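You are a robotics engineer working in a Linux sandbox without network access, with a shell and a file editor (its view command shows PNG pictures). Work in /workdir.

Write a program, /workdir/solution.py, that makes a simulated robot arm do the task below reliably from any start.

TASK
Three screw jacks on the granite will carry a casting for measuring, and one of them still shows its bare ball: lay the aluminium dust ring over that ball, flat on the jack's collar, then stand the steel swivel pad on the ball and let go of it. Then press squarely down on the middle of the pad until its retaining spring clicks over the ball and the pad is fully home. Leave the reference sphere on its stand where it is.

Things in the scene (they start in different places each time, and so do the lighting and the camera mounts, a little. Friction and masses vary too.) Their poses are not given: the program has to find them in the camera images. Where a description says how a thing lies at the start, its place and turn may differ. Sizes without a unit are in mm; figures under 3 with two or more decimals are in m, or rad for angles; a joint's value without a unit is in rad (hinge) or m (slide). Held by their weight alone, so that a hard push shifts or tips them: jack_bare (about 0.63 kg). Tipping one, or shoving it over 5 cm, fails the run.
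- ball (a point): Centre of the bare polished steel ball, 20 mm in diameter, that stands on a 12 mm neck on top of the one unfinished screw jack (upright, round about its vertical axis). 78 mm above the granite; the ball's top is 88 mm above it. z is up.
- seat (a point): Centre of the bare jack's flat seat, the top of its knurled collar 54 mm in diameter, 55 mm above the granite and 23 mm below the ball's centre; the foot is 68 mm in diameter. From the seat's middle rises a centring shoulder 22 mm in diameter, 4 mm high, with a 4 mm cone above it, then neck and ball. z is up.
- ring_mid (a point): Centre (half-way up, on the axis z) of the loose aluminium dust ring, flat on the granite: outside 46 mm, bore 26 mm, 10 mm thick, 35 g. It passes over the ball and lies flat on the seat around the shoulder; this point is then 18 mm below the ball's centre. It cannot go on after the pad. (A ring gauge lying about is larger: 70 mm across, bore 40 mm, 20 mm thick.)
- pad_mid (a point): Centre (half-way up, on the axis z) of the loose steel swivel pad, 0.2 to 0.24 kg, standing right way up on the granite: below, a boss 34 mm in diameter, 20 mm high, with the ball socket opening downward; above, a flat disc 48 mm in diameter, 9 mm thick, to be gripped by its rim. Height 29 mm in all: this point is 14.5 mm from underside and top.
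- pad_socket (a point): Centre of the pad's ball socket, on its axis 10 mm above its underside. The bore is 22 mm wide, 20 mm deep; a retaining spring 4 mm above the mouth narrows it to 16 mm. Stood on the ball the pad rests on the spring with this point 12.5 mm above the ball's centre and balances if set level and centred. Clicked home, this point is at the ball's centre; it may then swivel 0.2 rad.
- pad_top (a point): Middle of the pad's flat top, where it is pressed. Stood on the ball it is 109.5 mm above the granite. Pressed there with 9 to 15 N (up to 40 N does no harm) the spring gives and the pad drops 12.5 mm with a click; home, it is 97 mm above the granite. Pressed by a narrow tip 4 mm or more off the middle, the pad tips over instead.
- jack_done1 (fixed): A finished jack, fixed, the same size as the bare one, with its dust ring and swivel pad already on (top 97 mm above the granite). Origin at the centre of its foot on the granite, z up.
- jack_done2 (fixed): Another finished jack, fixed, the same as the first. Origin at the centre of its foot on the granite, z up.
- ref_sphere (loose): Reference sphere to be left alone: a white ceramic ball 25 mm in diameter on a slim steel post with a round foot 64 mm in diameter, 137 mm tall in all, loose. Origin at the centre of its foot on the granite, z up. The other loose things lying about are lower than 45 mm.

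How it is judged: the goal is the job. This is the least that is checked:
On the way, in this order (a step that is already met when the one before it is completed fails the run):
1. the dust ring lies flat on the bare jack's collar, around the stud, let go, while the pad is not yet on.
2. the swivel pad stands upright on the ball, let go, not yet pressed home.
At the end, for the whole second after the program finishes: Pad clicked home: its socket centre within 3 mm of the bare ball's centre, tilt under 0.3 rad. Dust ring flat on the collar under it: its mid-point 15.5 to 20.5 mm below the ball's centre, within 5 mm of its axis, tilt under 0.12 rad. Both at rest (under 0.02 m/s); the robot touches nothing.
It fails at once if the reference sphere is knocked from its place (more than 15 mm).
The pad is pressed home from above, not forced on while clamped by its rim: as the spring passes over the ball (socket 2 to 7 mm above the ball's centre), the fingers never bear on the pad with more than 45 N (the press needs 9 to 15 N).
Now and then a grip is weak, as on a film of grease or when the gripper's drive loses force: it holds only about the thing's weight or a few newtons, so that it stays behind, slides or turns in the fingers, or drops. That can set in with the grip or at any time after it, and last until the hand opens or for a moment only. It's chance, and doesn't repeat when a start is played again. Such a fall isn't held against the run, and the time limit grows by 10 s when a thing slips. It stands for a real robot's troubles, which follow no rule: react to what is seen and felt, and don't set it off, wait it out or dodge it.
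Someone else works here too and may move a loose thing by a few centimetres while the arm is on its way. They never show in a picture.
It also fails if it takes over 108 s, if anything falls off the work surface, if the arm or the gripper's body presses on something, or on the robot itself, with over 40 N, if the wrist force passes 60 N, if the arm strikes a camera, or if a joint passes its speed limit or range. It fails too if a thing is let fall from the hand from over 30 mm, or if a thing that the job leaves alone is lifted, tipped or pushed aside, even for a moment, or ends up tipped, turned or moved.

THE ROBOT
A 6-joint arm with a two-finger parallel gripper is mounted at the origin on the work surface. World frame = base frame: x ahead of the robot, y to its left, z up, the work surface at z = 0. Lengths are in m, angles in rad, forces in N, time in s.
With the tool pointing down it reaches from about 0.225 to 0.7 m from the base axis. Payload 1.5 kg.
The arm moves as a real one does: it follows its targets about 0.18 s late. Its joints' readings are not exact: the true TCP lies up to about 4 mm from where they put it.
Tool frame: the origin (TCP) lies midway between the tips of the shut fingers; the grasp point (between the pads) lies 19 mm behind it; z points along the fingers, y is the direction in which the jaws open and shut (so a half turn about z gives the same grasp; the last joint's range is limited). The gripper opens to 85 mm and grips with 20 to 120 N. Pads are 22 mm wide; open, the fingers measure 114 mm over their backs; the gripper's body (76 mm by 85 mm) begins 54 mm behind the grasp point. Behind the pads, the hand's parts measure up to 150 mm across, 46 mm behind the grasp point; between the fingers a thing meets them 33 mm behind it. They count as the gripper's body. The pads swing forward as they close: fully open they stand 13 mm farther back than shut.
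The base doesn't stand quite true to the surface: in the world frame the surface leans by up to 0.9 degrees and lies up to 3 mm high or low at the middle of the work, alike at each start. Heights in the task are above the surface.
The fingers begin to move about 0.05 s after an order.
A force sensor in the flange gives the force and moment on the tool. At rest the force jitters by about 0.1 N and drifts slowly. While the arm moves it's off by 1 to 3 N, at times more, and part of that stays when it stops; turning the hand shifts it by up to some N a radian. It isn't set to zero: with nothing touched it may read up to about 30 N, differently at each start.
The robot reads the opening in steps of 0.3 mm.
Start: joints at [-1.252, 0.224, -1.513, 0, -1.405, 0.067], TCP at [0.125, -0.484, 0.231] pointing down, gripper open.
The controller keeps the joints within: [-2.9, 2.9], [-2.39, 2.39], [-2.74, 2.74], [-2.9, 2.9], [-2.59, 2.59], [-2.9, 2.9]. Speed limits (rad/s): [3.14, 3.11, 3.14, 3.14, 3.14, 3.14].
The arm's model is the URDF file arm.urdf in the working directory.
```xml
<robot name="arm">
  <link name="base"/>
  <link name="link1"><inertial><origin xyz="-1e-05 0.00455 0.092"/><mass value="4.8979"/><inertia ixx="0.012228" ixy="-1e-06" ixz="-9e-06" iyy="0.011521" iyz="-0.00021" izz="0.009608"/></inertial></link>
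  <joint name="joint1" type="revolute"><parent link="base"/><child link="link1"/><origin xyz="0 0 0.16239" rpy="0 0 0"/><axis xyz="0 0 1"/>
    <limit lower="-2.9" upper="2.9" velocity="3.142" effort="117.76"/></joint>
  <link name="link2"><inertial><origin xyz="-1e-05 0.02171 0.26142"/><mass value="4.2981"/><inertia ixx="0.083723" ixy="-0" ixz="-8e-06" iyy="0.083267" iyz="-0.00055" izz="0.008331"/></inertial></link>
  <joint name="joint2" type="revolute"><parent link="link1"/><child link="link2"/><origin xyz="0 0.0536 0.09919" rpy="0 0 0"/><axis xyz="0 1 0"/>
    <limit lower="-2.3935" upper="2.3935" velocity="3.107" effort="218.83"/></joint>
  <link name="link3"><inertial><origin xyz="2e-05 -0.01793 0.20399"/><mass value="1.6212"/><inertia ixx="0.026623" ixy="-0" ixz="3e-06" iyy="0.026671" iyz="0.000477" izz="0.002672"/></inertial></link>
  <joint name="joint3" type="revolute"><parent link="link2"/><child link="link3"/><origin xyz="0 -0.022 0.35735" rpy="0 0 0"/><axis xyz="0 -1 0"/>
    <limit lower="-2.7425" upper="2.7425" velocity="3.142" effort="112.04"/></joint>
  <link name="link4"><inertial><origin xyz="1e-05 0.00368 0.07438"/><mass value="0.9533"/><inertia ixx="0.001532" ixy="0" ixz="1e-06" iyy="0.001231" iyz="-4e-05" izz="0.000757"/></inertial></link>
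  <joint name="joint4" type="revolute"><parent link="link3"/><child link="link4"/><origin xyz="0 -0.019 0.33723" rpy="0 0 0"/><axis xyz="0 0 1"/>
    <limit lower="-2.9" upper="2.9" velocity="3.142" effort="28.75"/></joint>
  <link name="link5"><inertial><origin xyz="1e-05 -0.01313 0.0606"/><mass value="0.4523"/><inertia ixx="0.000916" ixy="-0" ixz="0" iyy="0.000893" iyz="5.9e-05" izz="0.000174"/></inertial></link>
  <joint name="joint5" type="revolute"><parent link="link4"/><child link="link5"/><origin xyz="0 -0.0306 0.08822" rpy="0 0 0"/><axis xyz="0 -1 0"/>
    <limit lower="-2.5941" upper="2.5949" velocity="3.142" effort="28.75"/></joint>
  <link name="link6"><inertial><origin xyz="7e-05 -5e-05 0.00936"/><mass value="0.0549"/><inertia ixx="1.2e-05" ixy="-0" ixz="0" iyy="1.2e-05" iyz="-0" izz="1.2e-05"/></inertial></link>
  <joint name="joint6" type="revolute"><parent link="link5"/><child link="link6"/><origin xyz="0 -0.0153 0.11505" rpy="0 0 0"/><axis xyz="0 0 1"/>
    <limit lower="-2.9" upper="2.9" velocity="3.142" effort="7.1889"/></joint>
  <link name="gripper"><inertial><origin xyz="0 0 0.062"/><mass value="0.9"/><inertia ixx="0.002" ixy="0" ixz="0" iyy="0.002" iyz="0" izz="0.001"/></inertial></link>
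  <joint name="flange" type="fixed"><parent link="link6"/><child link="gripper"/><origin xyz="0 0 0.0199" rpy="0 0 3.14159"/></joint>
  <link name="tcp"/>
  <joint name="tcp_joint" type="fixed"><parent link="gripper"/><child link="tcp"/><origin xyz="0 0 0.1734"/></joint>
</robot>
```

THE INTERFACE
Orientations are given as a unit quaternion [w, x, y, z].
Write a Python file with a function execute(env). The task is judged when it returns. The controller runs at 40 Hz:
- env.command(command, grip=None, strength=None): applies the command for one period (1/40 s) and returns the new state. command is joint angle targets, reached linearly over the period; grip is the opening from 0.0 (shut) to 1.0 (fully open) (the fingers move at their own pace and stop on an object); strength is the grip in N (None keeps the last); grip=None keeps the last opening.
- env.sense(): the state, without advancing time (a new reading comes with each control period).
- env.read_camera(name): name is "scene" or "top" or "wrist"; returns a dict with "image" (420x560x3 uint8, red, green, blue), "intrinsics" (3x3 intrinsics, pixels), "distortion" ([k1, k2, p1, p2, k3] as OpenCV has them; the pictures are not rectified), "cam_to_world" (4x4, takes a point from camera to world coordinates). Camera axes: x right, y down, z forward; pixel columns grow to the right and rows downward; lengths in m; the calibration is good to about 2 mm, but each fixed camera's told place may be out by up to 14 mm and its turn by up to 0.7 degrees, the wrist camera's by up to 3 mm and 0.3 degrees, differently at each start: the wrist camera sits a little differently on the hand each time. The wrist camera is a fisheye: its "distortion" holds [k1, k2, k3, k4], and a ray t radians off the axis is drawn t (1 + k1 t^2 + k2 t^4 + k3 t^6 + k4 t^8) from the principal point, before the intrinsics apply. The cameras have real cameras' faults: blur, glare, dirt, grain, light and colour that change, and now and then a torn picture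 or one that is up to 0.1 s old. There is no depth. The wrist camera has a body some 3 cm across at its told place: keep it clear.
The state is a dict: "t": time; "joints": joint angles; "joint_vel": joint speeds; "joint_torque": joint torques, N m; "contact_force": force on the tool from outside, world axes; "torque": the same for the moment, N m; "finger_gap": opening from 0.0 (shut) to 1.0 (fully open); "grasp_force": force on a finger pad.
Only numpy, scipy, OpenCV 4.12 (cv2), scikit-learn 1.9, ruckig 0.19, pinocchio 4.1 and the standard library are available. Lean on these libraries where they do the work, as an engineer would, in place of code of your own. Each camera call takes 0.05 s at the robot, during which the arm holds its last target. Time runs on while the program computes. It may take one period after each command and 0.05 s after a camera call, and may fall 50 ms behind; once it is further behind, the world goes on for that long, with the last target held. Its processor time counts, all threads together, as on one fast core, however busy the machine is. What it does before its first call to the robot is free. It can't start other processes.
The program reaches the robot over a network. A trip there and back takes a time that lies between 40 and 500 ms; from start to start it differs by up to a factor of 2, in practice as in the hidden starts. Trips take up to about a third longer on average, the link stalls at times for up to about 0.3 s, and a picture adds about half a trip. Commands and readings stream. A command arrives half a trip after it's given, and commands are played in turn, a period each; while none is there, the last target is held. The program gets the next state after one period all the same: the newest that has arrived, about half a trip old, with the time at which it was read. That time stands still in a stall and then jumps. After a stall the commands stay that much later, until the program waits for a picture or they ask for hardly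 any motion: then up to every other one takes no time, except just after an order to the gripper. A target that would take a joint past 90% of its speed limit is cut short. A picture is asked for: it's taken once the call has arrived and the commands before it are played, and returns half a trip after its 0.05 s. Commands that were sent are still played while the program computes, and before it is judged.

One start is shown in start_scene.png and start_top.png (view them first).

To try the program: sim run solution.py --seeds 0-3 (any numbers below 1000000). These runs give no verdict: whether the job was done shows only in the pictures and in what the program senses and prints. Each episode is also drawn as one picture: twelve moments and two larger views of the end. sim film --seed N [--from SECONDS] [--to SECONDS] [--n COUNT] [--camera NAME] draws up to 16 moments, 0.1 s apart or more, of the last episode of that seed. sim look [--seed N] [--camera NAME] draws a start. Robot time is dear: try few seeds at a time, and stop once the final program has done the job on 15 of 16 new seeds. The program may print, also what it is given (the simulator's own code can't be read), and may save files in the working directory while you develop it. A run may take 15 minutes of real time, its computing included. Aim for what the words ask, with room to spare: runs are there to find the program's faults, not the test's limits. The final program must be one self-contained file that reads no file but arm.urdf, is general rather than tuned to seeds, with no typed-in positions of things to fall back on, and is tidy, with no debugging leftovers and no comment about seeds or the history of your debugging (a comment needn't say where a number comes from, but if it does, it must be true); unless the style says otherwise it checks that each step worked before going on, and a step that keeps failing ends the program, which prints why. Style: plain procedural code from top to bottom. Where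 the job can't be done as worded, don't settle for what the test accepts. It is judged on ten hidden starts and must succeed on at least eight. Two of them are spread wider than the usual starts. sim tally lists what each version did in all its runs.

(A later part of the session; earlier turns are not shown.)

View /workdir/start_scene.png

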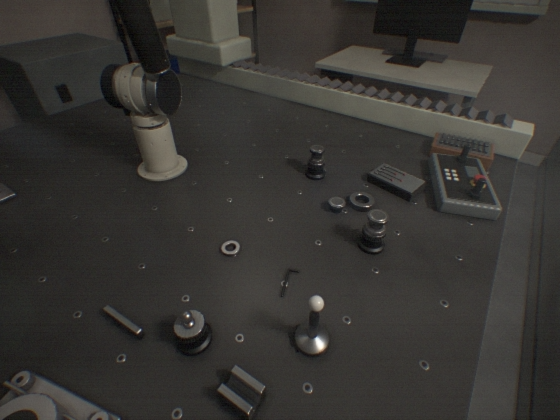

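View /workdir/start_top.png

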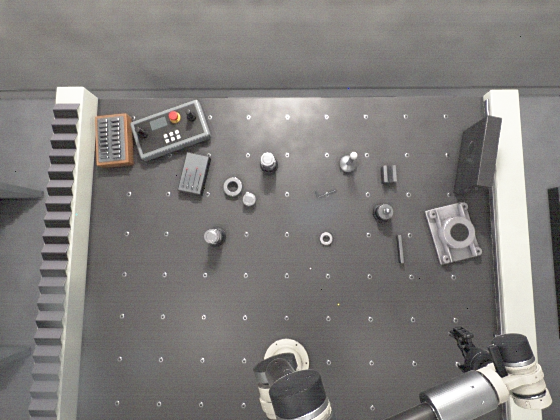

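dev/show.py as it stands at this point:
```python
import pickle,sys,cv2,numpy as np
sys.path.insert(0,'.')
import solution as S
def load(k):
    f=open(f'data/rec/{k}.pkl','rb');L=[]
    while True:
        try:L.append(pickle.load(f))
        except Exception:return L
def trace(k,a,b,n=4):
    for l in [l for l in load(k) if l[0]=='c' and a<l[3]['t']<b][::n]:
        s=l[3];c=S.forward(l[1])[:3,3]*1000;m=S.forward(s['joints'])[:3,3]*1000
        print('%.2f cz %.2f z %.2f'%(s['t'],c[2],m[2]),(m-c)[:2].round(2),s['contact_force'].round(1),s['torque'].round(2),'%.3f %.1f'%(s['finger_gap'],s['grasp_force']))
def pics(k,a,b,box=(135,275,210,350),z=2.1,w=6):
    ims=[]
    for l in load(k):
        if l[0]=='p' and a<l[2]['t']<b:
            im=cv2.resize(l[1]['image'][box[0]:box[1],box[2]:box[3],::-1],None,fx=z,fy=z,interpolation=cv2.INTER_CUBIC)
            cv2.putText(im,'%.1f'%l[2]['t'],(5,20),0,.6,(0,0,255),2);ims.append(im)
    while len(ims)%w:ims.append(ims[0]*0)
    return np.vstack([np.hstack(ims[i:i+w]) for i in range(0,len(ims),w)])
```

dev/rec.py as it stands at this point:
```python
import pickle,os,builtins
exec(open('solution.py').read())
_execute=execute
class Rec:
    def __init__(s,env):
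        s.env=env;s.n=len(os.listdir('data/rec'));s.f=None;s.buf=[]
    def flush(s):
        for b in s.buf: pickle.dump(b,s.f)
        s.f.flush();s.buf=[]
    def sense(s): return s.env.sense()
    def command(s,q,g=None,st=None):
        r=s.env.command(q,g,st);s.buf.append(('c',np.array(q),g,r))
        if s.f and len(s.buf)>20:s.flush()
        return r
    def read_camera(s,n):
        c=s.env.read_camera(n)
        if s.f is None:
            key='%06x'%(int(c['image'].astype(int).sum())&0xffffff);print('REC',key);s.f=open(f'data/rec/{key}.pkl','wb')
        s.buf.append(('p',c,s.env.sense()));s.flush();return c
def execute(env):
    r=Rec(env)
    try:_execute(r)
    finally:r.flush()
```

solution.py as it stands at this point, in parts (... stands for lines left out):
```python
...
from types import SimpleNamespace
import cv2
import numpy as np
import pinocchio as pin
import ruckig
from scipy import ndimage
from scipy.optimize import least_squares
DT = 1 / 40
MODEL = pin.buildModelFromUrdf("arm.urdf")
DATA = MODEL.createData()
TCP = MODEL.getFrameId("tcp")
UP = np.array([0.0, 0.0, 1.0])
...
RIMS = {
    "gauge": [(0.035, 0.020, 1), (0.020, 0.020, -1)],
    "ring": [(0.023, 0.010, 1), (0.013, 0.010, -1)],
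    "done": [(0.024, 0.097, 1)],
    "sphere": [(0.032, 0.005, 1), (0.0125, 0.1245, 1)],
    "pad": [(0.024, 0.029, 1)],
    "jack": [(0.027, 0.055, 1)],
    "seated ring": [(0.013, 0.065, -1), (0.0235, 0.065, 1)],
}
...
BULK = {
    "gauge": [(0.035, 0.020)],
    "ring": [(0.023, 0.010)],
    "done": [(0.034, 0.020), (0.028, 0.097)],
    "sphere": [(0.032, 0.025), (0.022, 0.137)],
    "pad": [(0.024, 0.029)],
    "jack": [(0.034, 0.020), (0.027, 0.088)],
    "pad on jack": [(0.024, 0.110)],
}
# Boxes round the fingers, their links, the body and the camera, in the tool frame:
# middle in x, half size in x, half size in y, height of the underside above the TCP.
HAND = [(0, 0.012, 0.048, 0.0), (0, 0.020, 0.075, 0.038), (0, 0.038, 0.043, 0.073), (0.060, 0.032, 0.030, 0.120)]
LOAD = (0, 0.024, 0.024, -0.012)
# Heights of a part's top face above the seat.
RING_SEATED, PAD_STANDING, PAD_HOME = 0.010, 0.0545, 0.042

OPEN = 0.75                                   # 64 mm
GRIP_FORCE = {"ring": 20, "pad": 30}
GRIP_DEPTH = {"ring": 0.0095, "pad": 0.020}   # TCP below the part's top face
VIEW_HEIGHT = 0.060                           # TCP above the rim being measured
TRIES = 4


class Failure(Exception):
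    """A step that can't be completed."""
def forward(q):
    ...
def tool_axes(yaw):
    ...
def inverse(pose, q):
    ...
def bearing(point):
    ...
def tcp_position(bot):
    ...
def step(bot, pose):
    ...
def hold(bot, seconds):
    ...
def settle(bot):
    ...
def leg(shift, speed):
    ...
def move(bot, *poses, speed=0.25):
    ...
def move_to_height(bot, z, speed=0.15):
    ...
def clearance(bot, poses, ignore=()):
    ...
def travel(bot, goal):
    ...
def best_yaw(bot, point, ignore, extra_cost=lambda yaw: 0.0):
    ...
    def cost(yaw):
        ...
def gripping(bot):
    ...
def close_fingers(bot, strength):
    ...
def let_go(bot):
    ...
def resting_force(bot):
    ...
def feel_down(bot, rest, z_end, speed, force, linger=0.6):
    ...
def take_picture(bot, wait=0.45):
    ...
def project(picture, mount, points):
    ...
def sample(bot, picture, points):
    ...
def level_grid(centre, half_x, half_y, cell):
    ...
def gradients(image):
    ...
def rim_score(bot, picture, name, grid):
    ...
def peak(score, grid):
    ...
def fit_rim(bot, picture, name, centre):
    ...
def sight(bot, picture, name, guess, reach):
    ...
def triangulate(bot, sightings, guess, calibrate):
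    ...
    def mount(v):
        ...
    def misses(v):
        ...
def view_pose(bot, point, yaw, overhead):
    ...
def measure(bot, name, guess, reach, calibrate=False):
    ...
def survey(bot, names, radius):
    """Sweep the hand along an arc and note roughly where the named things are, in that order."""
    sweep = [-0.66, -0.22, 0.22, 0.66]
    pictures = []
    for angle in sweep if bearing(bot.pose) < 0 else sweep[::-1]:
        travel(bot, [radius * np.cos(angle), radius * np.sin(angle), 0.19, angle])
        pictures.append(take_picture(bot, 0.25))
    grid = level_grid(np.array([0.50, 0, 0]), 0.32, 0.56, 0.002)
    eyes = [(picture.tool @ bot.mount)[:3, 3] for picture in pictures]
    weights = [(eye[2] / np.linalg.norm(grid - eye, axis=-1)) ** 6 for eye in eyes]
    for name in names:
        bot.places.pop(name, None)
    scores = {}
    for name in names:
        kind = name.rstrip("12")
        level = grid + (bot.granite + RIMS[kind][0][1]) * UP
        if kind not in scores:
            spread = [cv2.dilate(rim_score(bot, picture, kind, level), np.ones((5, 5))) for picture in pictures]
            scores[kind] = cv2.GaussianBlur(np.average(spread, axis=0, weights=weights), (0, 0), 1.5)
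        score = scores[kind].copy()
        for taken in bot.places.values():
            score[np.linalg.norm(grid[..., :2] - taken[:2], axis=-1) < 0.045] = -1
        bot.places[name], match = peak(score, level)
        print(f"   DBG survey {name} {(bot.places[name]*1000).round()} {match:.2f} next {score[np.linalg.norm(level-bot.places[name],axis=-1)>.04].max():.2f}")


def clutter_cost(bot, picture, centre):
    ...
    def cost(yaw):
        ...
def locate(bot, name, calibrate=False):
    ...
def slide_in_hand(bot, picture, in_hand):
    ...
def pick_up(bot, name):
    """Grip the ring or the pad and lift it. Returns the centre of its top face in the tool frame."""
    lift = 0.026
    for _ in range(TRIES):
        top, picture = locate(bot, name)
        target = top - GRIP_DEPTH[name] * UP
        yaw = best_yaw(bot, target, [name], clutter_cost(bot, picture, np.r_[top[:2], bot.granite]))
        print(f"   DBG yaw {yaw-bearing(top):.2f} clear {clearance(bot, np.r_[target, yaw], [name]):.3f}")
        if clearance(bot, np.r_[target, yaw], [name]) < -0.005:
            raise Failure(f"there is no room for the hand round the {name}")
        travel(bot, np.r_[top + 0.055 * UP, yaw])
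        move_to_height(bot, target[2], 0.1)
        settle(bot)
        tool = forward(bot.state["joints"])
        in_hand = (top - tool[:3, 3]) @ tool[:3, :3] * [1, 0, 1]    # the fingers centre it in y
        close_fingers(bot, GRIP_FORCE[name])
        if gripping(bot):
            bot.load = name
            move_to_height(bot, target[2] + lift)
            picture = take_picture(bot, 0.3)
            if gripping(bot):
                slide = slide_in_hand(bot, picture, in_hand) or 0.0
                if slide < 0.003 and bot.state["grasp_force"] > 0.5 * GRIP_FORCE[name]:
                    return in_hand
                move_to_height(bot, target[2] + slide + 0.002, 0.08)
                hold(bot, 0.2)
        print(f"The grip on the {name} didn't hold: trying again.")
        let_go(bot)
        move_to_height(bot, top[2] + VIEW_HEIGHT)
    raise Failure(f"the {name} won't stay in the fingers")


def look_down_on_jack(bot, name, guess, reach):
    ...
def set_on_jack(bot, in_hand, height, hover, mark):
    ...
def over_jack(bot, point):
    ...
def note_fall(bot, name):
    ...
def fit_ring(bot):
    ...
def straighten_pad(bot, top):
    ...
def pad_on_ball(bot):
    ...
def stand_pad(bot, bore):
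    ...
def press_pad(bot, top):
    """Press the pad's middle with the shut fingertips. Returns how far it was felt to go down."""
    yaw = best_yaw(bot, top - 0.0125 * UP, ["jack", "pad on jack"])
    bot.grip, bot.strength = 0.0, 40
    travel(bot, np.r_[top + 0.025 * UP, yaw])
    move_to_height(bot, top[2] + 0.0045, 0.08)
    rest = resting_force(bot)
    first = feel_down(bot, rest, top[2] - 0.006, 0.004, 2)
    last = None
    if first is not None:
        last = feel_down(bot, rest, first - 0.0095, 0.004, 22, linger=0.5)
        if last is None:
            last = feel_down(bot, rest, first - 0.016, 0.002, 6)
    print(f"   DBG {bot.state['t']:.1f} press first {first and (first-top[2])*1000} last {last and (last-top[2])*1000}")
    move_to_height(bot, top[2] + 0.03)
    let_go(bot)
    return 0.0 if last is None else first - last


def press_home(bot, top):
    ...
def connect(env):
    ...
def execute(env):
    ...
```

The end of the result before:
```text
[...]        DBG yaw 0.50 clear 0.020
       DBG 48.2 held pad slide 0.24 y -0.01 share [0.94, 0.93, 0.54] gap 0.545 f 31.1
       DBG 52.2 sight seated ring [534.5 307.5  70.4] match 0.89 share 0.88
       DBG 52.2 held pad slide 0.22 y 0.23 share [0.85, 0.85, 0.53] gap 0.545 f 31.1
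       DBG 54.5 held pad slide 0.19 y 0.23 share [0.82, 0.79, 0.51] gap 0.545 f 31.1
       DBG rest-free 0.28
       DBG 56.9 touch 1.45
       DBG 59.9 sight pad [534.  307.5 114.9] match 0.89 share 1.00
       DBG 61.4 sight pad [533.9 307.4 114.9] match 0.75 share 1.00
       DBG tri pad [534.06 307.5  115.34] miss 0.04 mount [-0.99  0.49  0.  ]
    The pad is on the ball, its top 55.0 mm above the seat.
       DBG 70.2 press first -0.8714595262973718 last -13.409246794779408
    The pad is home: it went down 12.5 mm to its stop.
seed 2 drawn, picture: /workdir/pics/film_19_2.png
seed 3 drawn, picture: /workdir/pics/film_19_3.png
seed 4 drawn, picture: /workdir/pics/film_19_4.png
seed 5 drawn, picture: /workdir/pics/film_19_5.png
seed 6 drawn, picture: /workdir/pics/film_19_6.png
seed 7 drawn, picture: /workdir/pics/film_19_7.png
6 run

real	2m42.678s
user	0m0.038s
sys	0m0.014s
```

```bash
cd /workdir; python -c "
import sys;sys.path.insert(0,'dev')
from show import *
trace('74afb7',23.2,26,6);print();trace('74afb7',54,58.5,5);print()
L=[l for l in load('bf8fe3') if l[0]=='c'];f=np.array([l[3]['contact_force'][2] for l in L]);t=L[f.argmax()][3]['t'];trace('bf8fe3',t-.5,t+1,5)"
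```

View /workdir/pics/film_19_5.png

```text
23.23 cz 1.80 z 2.27 [-0.1  -0.17] [ -0.  -12.2  -1.6] [-0.81 -0.    0.04] 0.751 0.0
23.36 cz 1.80 z 2.11 [ 0.2  -0.13] [  0.  -12.3  -1.4] [-0.8  -0.    0.04] 0.751 0.0
23.52 cz 1.80 z 1.98 [ 0.14 -0.13] [ -0.2 -12.1  -1.4] [-0.81  0.01  0.05] 0.751 0.0
23.68 cz 1.80 z 1.87 [ 0.06 -0.14] [ -0.3 -12.4  -1.5] [-0.82  0.    0.04] 0.751 0.0
23.81 cz 1.80 z 1.83 [ 0.03 -0.15] [ -0.1 -12.5  -1.8] [-0.83 -0.    0.04] 0.751 0.0
23.98 cz 1.80 z 1.98 [ 0.16 -0.12] [ -2.3 -12.1   8.9] [-0.82  0.6   0.05] 0.525 19.4
24.12 cz 1.81 z 1.94 [ 0.14 -0.13] [ -2.  -11.6  11.6] [-0.68  0.38  0.07] 0.525 19.6
24.27 cz 5.67 z 1.81 [ 0.07 -0.14] [ -0.4 -12.7  -1.9] [-0.84 -0.01  0.03] 0.521 4.7
24.40 cz 18.06 z 1.81 [ 0.08 -0.14] [ -0.1 -12.2  -1.9] [-0.84 -0.02  0.04] 0.521 4.7
24.57 cz 27.01 z 1.81 [ 0.08 -0.14] [ -0.1 -12.6  -1.5] [-0.83 -0.02  0.04] 0.521 4.6
24.73 cz 27.80 z 2.43 [-0.5  -0.22] [  0.3 -12.7  -3.8] [-0.83 -0.03  0.05] 0.521 4.5
24.88 cz 27.80 z 12.24 [-3.64 -0.63] [  0.5 -12.5  -2.7] [-0.87 -0.01  0.04] 0.521 4.5
25.49 cz 27.79 z 27.33 [-0.34 -0.19] [  0.1 -12.3  -2.6] [-0.85 -0.01  0.03] 0.521 4.5
25.66 cz 25.73 z 27.64 [-0.14 -0.17] [  0.1 -12.1  -2.5] [-0.85  0.    0.05] 0.521 4.5
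25.80 cz 17.90 z 27.88 [-0.02 -0.15] [ -0.2 -12.4  -2.9] [-0.84  0.    0.04] 0.521 4.5
25.94 cz 8.31 z 27.88 [-0.02 -0.15] [  0.  -12.5  -2.6] [-0.84  0.    0.04] 0.521 4.5

54.27 cz 10.61 z 10.42 [-0.05 -0.49] [  1.3 -10.6  -1.3] [-0.69 -0.05 -0.22] 0.751 0.0
54.38 cz 10.61 z 10.33 [-0.09 -0.5 ] [  1.  -10.5  -1.4] [-0.7  -0.04 -0.21] 0.751 0.0
54.52 cz 10.61 z 10.33 [-0.08 -0.5 ] [  1.  -10.7  -1.1] [-0.69 -0.03 -0.21] 0.751 0.0
54.64 cz 10.61 z 10.33 [-0.09 -0.47] [  1.1 -10.6  -1.4] [-0.7  -0.04 -0.21] 0.751 0.0
54.77 cz 10.61 z 10.30 [-0.14 -0.29] [  1.2 -10.7  -1.4] [-0.7  -0.04 -0.22] 0.751 0.0
54.84 cz 10.61 z 10.30 [-0.13 -0.29] [  0.8 -10.8  -1.4] [-0.71 -0.04 -0.21] 0.751 0.0
55.02 cz 10.61 z 10.30 [-0.13 -0.29] [  1.  -10.7  -1.5] [-0.71 -0.02 -0.21] 0.596 0.0
55.14 cz 10.61 z 10.48 [ 0.01 -0.3 ] [  0.2 -11.3  10.2] [-0.83  0.22 -0.23] 0.548 30.2
55.27 cz 10.93 z 10.48 [ 0.01 -0.3 ] [  0.2 -11.3   9.9] [-0.82  0.22 -0.23] 0.548 30.2
55.35 cz 16.16 z 10.48 [ 0.01 -0.3 ] [  0.  -11.1  10.1] [-0.83  0.21 -0.22] 0.548 30.2
55.49 cz 26.88 z 10.48 [ 0.01 -0.3 ] [  0.3 -11.1  10. ] [-0.83  0.22 -0.24] 0.548 30.2
55.64 cz 35.09 z 10.48 [ 0.01 -0.3 ] [  0.1 -11.4  10. ] [-0.83  0.21 -0.23] 0.548 30.2
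55.77 cz 36.61 z 10.48 [ 0.01 -0.3 ] [  0.  -11.3  10. ] [-0.82  0.22 -0.23] 0.548 30.2
55.89 cz 36.61 z 11.34 [-0.77 -0.36] [  2.1 -10.3  -3.6] [-0.71 -0.1  -0.22] 0.545 31.1
56.02 cz 36.61 z 19.35 [-4.03 -0.72] [  1.3 -10.8  -5.4] [-0.76 -0.03 -0.24] 0.545 31.1
56.62 cz 36.77 z 36.25 [-0.21 -0.29] [  0.8 -10.8  -3.6] [-0.77 -0.04 -0.24] 0.552 18.3
56.75 cz 43.06 z 36.35 [-0.17 -0.28] [  1.  -10.9  -4.3] [-0.75 -0.04 -0.24] 0.545 34.7
56.88 cz 62.59 z 36.41 [-0.14 -0.28] [  1.  -11.   -4.2] [-0.75 -0.04 -0.23] 0.545 34.7
56.96 cz 90.42 z 36.43 [-0.13 -0.28] [  1.1 -11.1  -4.7] [-0.76 -0.04 -0.23] 0.545 34.7
57.12 cz 112.94 z 37.65 [-0.37 -0.3 ] [  1.3 -10.6  -4.9] [-0.74 -0.03 -0.22] 0.545 34.7
57.24 cz 122.26 z 46.03 [-0.68 -0.48] [  1.  -10.2  -5.4] [-0.74 -0.02 -0.22] 0.545 34.7
57.38 cz 122.91 z 68.08 [ 2.57 -6.05] [  0.2 -11.2  -5.8] [-0.76 -0.01 -0.21] 0.545 34.7
57.51 cz 122.91 z 95.86 [ 12.42 -23.41] [  1.  -10.5  -3.7] [-0.73 -0.03 -0.22] 0.545 34.7
57.59 cz 122.91 z 109.92 [ 26.41 -50.04] [  1.3 -11.9  -4.3] [-0.75 -0.04 -0.23] 0.545 34.7
57.73 cz 122.91 z 121.05 [ 39.86 -77.71] [  1.2 -11.1  -3.6] [-0.79 -0.04 -0.22] 0.545 34.7
57.88 cz 122.91 z 125.14 [ 52.07 -96.67] [  2.8 -11.6  -4.7] [-0.83 -0.11 -0.2 ] 0.545 34.7
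58.00 cz 122.91 z 125.47 [  55.02 -105.85] [  2.4 -12.6  -3.4] [-0.82 -0.05 -0.14] 0.545 34.7
58.13 cz 122.91 z 125.58 [  54.83 -106.13] [ -0.2 -12.9  -3.3] [-0.81 -0.03 -0.04] 0.545 34.7
58.20 cz 122.91 z 125.73 [  61.4  -118.78] [ -0.9 -13.6  -4.2] [-0.86 -0.02  0.03] 0.545 34.7
58.33 cz 122.91 z 125.86 [  57.58 -110.87] [ -1.1 -12.2  -5.9] [-0.86 -0.02  0.13] 0.545 34.7
58.48 cz 122.76 z 125.92 [ 43.81 -83.41] [  0.7 -13.   -5.2] [-0.93 -0.04  0.28] 0.545 34.7

24.14 cz 0.55 z 0.80 [0.14 0.05] [-4.6 -2.3 -2.7] [-0.04  0.12 -0.02] 0.751 0.0
24.26 cz 0.55 z 0.36 [-0.08  0.05] [-4.6 -2.2 -3. ] [-0.04  0.11 -0.02] 0.751 0.0
24.34 cz 0.55 z 0.27 [-0.13  0.05] [-4.4 -2.4 -2.7] [-0.04  0.11 -0.03] 0.751 0.0
24.48 cz 0.55 z 0.28 [-0.12  0.05] [-4.3 -2.2 -3. ] [-0.03  0.11 -0.02] 0.721 0.0
24.64 cz 0.55 z 0.49 [-0.02  0.57] [-10.3   2.5  22.3] [1.17 1.29 0.13] 0.518 27.4
24.76 cz 0.56 z 0.49 [-0.02  0.55] [-9.9  3.7 22.6] [1.52 1.31 0.14] 0.518 27.3
24.87 cz 3.05 z 0.50 [-0.02  0.55] [-10.2   3.3  22.1] [1.49 1.31 0.14] 0.518 27.3
25.02 cz 12.34 z 0.50 [-0.02  0.55] [-10.2   3.3  22.5] [1.48 1.32 0.14] 0.518 27.3
25.14 cz 22.57 z 0.49 [-0.02  0.55] [-10.6   3.6  22.4] [1.49 1.31 0.15] 0.518 27.3
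25.27 cz 26.44 z 0.49 [-0.02  0.55] [-10.    3.4  22.5] [1.49 1.3  0.14] 0.518 27.3
25.40 cz 26.55 z 2.28 [-1.17  0.39] [-4.3 -2.2 -4.8] [-0.07  0.09 -0.  ] 0.518 20.5
25.52 cz 26.55 z 10.65 [-3.71  0.46] [-4.2 -3.1 -4.6] [-0.03  0.09 -0.02] 0.518 20.5
```

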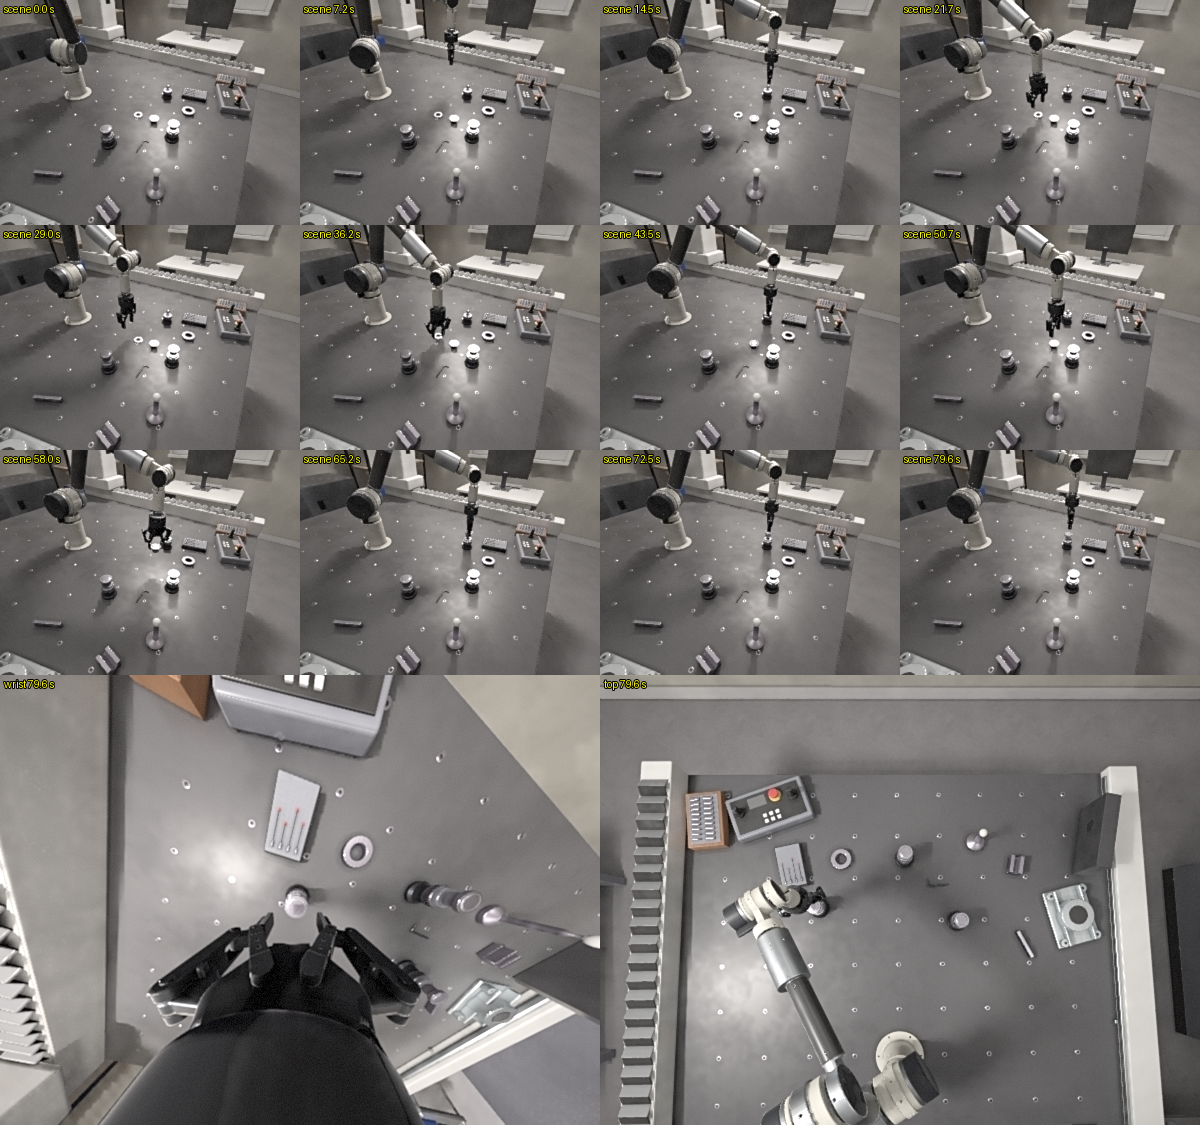

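```bash
cd /workdir; sed -i 's/"ring": 0.0095/"ring": 0.009/; s/top\[2\] + 0.0045, 0.08/top[2] + 0.0055, 0.08/; s/> 0.5 \* GRIP_FORCE/> 0.75 * GRIP_FORCE/; s/LOAD = (0, 0.024, 0.024, -0.012)/LOAD = (0, 0.024, 0.024, -0.016)/' solution.py
cat dev/rec.py > dev/inj.py; cat >> dev/inj.py <<'E'
_set=set_on_jack;_n=[0]
def set_on_jack(bot,in_hand,*a):
    if bot.load=='pad' and _n[0]==0:
        _n[0]=1;in_hand=in_hand+[0,.003,0]
    return _set(bot,in_hand,*a)
E
sim run dev/inj.py --seeds 3 | cut -c1-170 | sed -n '1,2p;/ring lies/,$p'; sim run dev/rec.py --seeds 8-15 > run1.txt; grep -v -e 'DBG survey' -e sight -e 'rest-free' -e 'DBG tri' -e drawn -e 'lies on' run1.txt | cut -c1-190
```

```text
seed 3: ran (76.84 s, 2.19 s of it while the program computed)
  peaks (forces smoothed over 0.04 s; joint_speed as a share of its limit): {'wrist_N': 13.49, 'joint_speed': 0.63}; upsets: ['dust_ring was moved 25 mm at 3.1 s']
    The ring lies on the seat.
       DBG 38.0 sight pad [ 584.8 -148.4   29. ] match 0.91 share 1.00
       DBG 39.9 sight pad [ 583.8 -148.3   29. ] match 0.90 share 1.00
       DBG tri pad [ 584.81 -148.55   31.84] miss 0.09 mount [-1.33 -0.24 -0.  ]
       DBG yaw 0.90 clear 0.022
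       DBG 45.2 held pad slide -0.74 y 0.10 share [0.96, 0.96, 0.54] gap 0.545 f 31.2
       DBG 48.1 sight seated ring [686.7  49.7  69.2] match 0.86 share 0.81
       DBG 48.1 held pad slide -0.32 y -0.08 share [0.71, 0.61, 0.42] gap 0.545 f 31.2
       DBG 50.5 held pad slide -0.25 y -0.06 share [0.76, 0.61, 0.28] gap 0.545 f 31.2
       DBG rest-free 7.38
    The pad met the jack too early: trying again.
       DBG 55.4 sight seated ring [686.9  49.7  69.2] match 0.85 share 0.72
       DBG 55.4 held pad slide 2.14 y 1.91 share [0.0, 0.54, 0.43] gap 0.545 f 31.2
       DBG 57.8 held pad slide -0.24 y -0.07 share [0.78, 0.6, 0.32] gap 0.545 f 31.2
       DBG rest-free 6.23
    The pad met the jack too early: trying again.
       DBG 62.7 sight seated ring [687.5  49.5  69.2] match 0.86 share 0.68
       DBG 62.7 held pad slide 2.55 y 1.60 share [0.0, 0.56, 0.65] gap 0.545 f 31.2
       DBG 65.1 held pad slide -0.24 y -0.07 share [0.76, 0.61, 0.35] gap 0.545 f 31.2
       DBG rest-free 6.99
    The pad met the jack too early: trying again.
       DBG 70.0 sight seated ring [687.6  48.8  69.2] match 0.83 share 0.82
       DBG 70.0 held pad slide -0.33 y -0.11 share [0.69, 0.56, 0.65] gap 0.545 f 31.2
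       DBG 72.5 held pad slide -0.25 y -0.06 share [0.78, 0.61, 0.38] gap 0.545 f 31.2
       DBG rest-free 6.44
    The pad met the jack too early: trying again.
    Stopped: the pad won't go onto the jack.
seed 3 drawn, picture: /workdir/pics/film_20_3.png
1 run
seed 8: ran (84.64 s, 2.24 s of it while the program computed)
  peaks (forces smoothed over 0.04 s; joint_speed as a share of its limit): {'wrist_N': 16.96, 'joint_speed': 0.61}; upsets: ['dust_ring was moved 16 mm at 20.0 s']
  printed:
    REC 67c92e
       DBG yaw 0.00 clear 0.059
    The grip on the ring didn't hold: trying again.
       DBG yaw 0.10 clear 0.065
       DBG 37.8 held ring slide -0.10 y 0.01 share [0.97, 0.97, 0.32] gap 0.518 f 20.5
       DBG 41.1 held ring slide 0.30 y -0.12 share [0.83, 0.82, 0.35] gap 0.518 f 20.5
       DBG 44.0 held ring slide 0.20 y -0.10 share [0.97, 0.96, 0.31] gap 0.518 f 20.5
       DBG 47.6 touch 0.5
       DBG yaw 0.00 clear 0.083
       DBG 59.0 held pad slide 0.27 y 0.06 share [1.0, 1.0, 0.32] gap 0.545 f 31.2
       DBG 62.5 held pad slide 0.73 y -0.15 share [0.85, 0.83, 0.49] gap 0.545 f 31.2
       DBG 65.3 held pad slide 0.66 y -0.16 share [0.88, 0.89, 0.39] gap 0.545 f 31.2
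       DBG 68.5 touch 0.27
    The pad is on the ball, its top 54.7 mm above the seat.
       DBG 81.8 press first -0.6708662969259899 last -12.904443120661455
    The pad is home: it went down 12.2 mm to its stop.
seed 9: ran (70.73 s, 2.34 s of it while the program computed)
  peaks (forces smoothed over 0.04 s; joint_speed as a share of its limit): {'wrist_N': 15.59, 'joint_speed': 0.61}; upsets: ['dust_ring was moved 22 mm at 4.9 s']
  printed:
    REC d69888
       DBG yaw 0.60 clear 0.133
       DBG 26.8 held ring slide -0.95 y -0.09 share [0.96, 0.96, 0.0] gap 0.518 f 20.5
       DBG 30.2 held ring slide -0.69 y -0.03 share [0.82, 0.81, 0.18] gap 0.518 f 20.5
       DBG 32.9 held ring slide -0.94 y 0.02 share [0.79, 0.79, 0.43] gap 0.518 f 20.5
       DBG 36.1 touch 0.99
       DBG yaw -0.20 clear 0.025
       DBG 47.3 held pad slide -0.18 y -0.16 share [0.93, 0.92, 0.0] gap 0.545 f 31.1
       DBG 49.6 held pad slide -0.05 y -0.18 share [0.88, 0.88, 0.5] gap 0.545 f 31.1
       DBG 52.2 held pad slide -0.13 y -0.19 share [0.9, 0.9, 0.38] gap 0.545 f 31.1
       DBG 54.7 touch 1.28
    The pad is on the ball, its top 54.3 mm above the seat.
       DBG 67.8 press first -0.6669431869017056 last -12.922034716193007
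    The pad is home: it went down 12.3 mm to its stop.
seed 10: ran (75.7 s, 2.22 s of it while the program computed)
  peaks (forces smoothed over 0.04 s; joint_speed as a share of its limit): {'wrist_N': 12.53, 'joint_speed': 0.61}
  printed:
    REC 1640ce
       DBG yaw -1.00 clear 0.030
       DBG 28.4 held ring slide 0.74 y 0.17 share [0.96, 0.93, 0.93] gap 0.528 f 20.5
       DBG 32.2 held ring slide 0.74 y -0.22 share [0.93, 0.93, 0.93] gap 0.528 f 20.5
       DBG 34.5 held ring slide 0.67 y -0.20 share [1.0, 1.0, 1.0] gap 0.528 f 20.5
       DBG 38.7 touch -0.25
       DBG yaw 0.70 clear 0.051
       DBG 51.1 held pad slide -0.84 y -0.09 share [0.92, 0.92, 0.56] gap 0.545 f 31.3
       DBG 54.6 held pad slide -0.77 y -0.15 share [0.86, 0.86, 0.42] gap 0.545 f 31.3
       DBG 57.2 held pad slide -0.86 y -0.16 share [0.99, 0.99, 0.46] gap 0.545 f 31.3
       DBG 59.6 touch 1.93
    The pad is on the ball, its top 54.7 mm above the seat.
       DBG 72.8 press first 1.0151978157360158 last -11.405723815279392
    The pad is home: it went down 12.4 mm to its stop.
seed 11: ran (74.33 s, 2.23 s of it while the program computed)
  peaks (forces smoothed over 0.04 s; joint_speed as a share of its limit): {'wrist_N': 15.51, 'joint_speed': 0.61}
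  printed:
    REC a32c3a
       DBG yaw 0.50 clear 0.028
       DBG 27.6 held ring slide 0.03 y -0.09 share [1.0, 1.0, 1.0] gap 0.528 f 20.5
       DBG 30.9 held ring slide 0.42 y -0.12 share [0.83, 0.82, 0.35] gap 0.528 f 20.5
       DBG 33.6 held ring slide 1.35 y -0.14 share [0.9, 0.88, 0.94] gap 0.528 f 20.5
       DBG 37.7 touch -0.77
       DBG yaw 1.10 clear 0.027
       DBG 49.4 held pad slide -0.61 y -0.28 share [1.0, 1.0, 1.0] gap 0.545 f 31.1
       DBG 52.8 held pad slide 6.18 y -0.05 share [0.9, 0.89, 0.89] gap 0.541 f 34.7
       DBG 55.4 held pad slide 6.16 y -0.06 share [0.92, 0.9, 0.89] gap 0.541 f 34.7
       DBG 58.5 touch 0.28
    The pad is on the ball, its top 54.6 mm above the seat.
       DBG 71.5 press first 0.7694668715404612 last -11.812596718771065
    The pad is home: it went down 12.6 mm to its stop.
seed 12: ran (74.9 s, 2.18 s of it while the program computed)
  peaks (forces smoothed over 0.04 s; joint_speed as a share of its limit): {'wrist_N': 15.49, 'joint_speed': 0.61}
  printed:
    REC 3cb380
       DBG yaw -0.90 clear 0.023
       DBG 27.9 held ring slide 0.36 y 0.46 share [0.94, 0.94, 0.47] gap 0.518 f 20.5
       DBG 31.2 held ring slide 0.43 y 0.39 share [0.97, 0.97, 0.97] gap 0.518 f 20.5
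       DBG 33.9 held ring slide 0.39 y 0.37 share [0.97, 0.97, 0.97] gap 0.518 f 20.5
       DBG 37.6 touch 0.01
       DBG yaw 1.40 clear 0.077
       DBG 49.7 held pad slide 2.48 y 0.26 share [1.0, 0.99, 0.99] gap 0.541 f 34.3
       DBG 52.9 held pad slide 2.87 y 0.32 share [0.93, 0.93, 0.62] gap 0.541 f 34.3
       DBG 55.5 held pad slide 2.79 y 0.34 share [0.97, 0.97, 0.39] gap 0.541 f 34.3
       DBG 58.6 touch 0.05
    The pad is on the ball, its top 54.7 mm above the seat.
       DBG 72.1 press first -1.7966751526086733 last -14.248498986091567
    The pad is home: it went down 12.5 mm to its stop.
seed 13: ran (87.88 s, 2.23 s of it while the program computed)
  peaks (forces smoothed over 0.04 s; joint_speed as a share of its limit): {'wrist_N': 14.71, 'joint_speed': 0.61}; upsets: ['dust_ring was moved 32 mm at 1.9 s']
  printed:
    REC 35ff01
       DBG yaw -0.40 clear 0.024
       DBG 27.8 held ring slide -0.15 y -0.27 share [0.92, 0.9, 0.92] gap 0.518 f 20.5
       DBG 32.4 held ring slide 0.41 y -0.20 share [0.89, 0.89, 0.36] gap 0.518 f 20.5
       DBG 34.8 held ring slide 0.43 y -0.19 share [0.93, 0.93, 0.0] gap 0.518 f 20.5
       DBG 38.6 touch -0.06
       DBG yaw 0.90 clear 0.041
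       DBG 50.9 held pad slide 3.09 y -0.13 share [1.0, 1.0, 1.0] gap 0.545 f 34.1
    The grip on the pad didn't hold: trying again.
       DBG yaw 0.90 clear 0.041
       DBG 62.5 held pad slide -0.47 y -0.08 share [1.0, 1.0, 1.0] gap 0.545 f 31.1
       DBG 65.3 held pad slide -0.46 y -0.22 share [0.78, 0.78, 0.32] gap 0.545 f 31.1
       DBG 68.0 held pad slide -0.47 y -0.22 share [0.76, 0.76, 0.42] gap 0.545 f 31.1
       DBG 70.5 touch 1.35
    The pad is on the ball, its top 55.1 mm above the seat.
       DBG 85.0 press first -1.808948222639592 last -14.055400610344812
    The pad is home: it went down 12.2 mm to its stop.
seed 14: ran (72.52 s, 2.25 s of it while the program computed)
  peaks (forces smoothed over 0.04 s; joint_speed as a share of its limit): {'wrist_N': 13.09, 'joint_speed': 0.65}
  printed:
    REC b8791a
       DBG yaw -0.20 clear 0.033
       DBG 26.1 held ring slide 0.72 y 0.37 share [0.76, 0.76, 0.88] gap 0.525 f 20.5
       DBG 28.7 held ring slide 0.38 y 0.51 share [0.76, 0.75, 0.31] gap 0.525 f 20.5
       DBG 31.3 held ring slide 0.39 y 0.48 share [0.82, 0.78, 0.83] gap 0.525 f 20.5
       DBG 36.0 touch -0.4
       DBG yaw -0.50 clear 0.086
       DBG 47.8 held pad slide 0.04 y 0.21 share [1.0, 1.0, 1.0] gap 0.545 f 31.1
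       DBG 50.8 held pad slide 0.81 y 0.56 share [0.69, 0.53, 0.51] gap 0.545 f 31.1
       DBG 53.3 held pad slide 0.78 y 0.56 share [0.61, 0.6, 0.56] gap 0.545 f 31.1
       DBG 56.5 touch 0.04
    The pad is on the ball, its top 54.7 mm above the seat.
       DBG 69.7 press first -0.5233527765814289 last -13.094157820681643
    The pad is home: it went down 12.6 mm to its stop.
seed 15: ran (78.25 s, 1.95 s of it while the program computed)
  peaks (forces smoothed over 0.04 s; joint_speed as a share of its limit): {'wrist_N': 13.32, 'joint_speed': 0.61}
  printed:
    REC d77f70
       DBG yaw -0.10 clear 0.029
       DBG 28.3 held ring slide 0.79 y 0.35 share [0.9, 0.9, 0.96] gap 0.525 f 20.5
       DBG 32.0 held ring slide 0.56 y -0.14 share [0.93, 0.93, 0.94] gap 0.525 f 20.5
       DBG 34.9 held ring slide 0.40 y -0.14 share [0.93, 0.93, 0.93] gap 0.525 f 20.5
       DBG 39.1 touch -0.21
       DBG yaw -0.70 clear 0.030
       DBG 51.4 held pad slide 0.58 y 0.25 share [0.86, 0.85, 0.0] gap 0.545 f 31.1
       DBG 55.5 held pad slide 0.65 y -0.14 share [0.94, 0.92, 0.56] gap 0.545 f 31.1
       DBG 58.3 held pad slide 0.65 y -0.11 share [0.96, 0.96, 0.54] gap 0.545 f 31.1
       DBG 61.5 touch 0.08
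    The pad is on the ball, its top 55.7 mm above the seat.
       DBG 75.4 press first -2.554750125503796 last -15.046462079885192
    The pad is home: it went down 12.5 mm to its stop.
8 run
```

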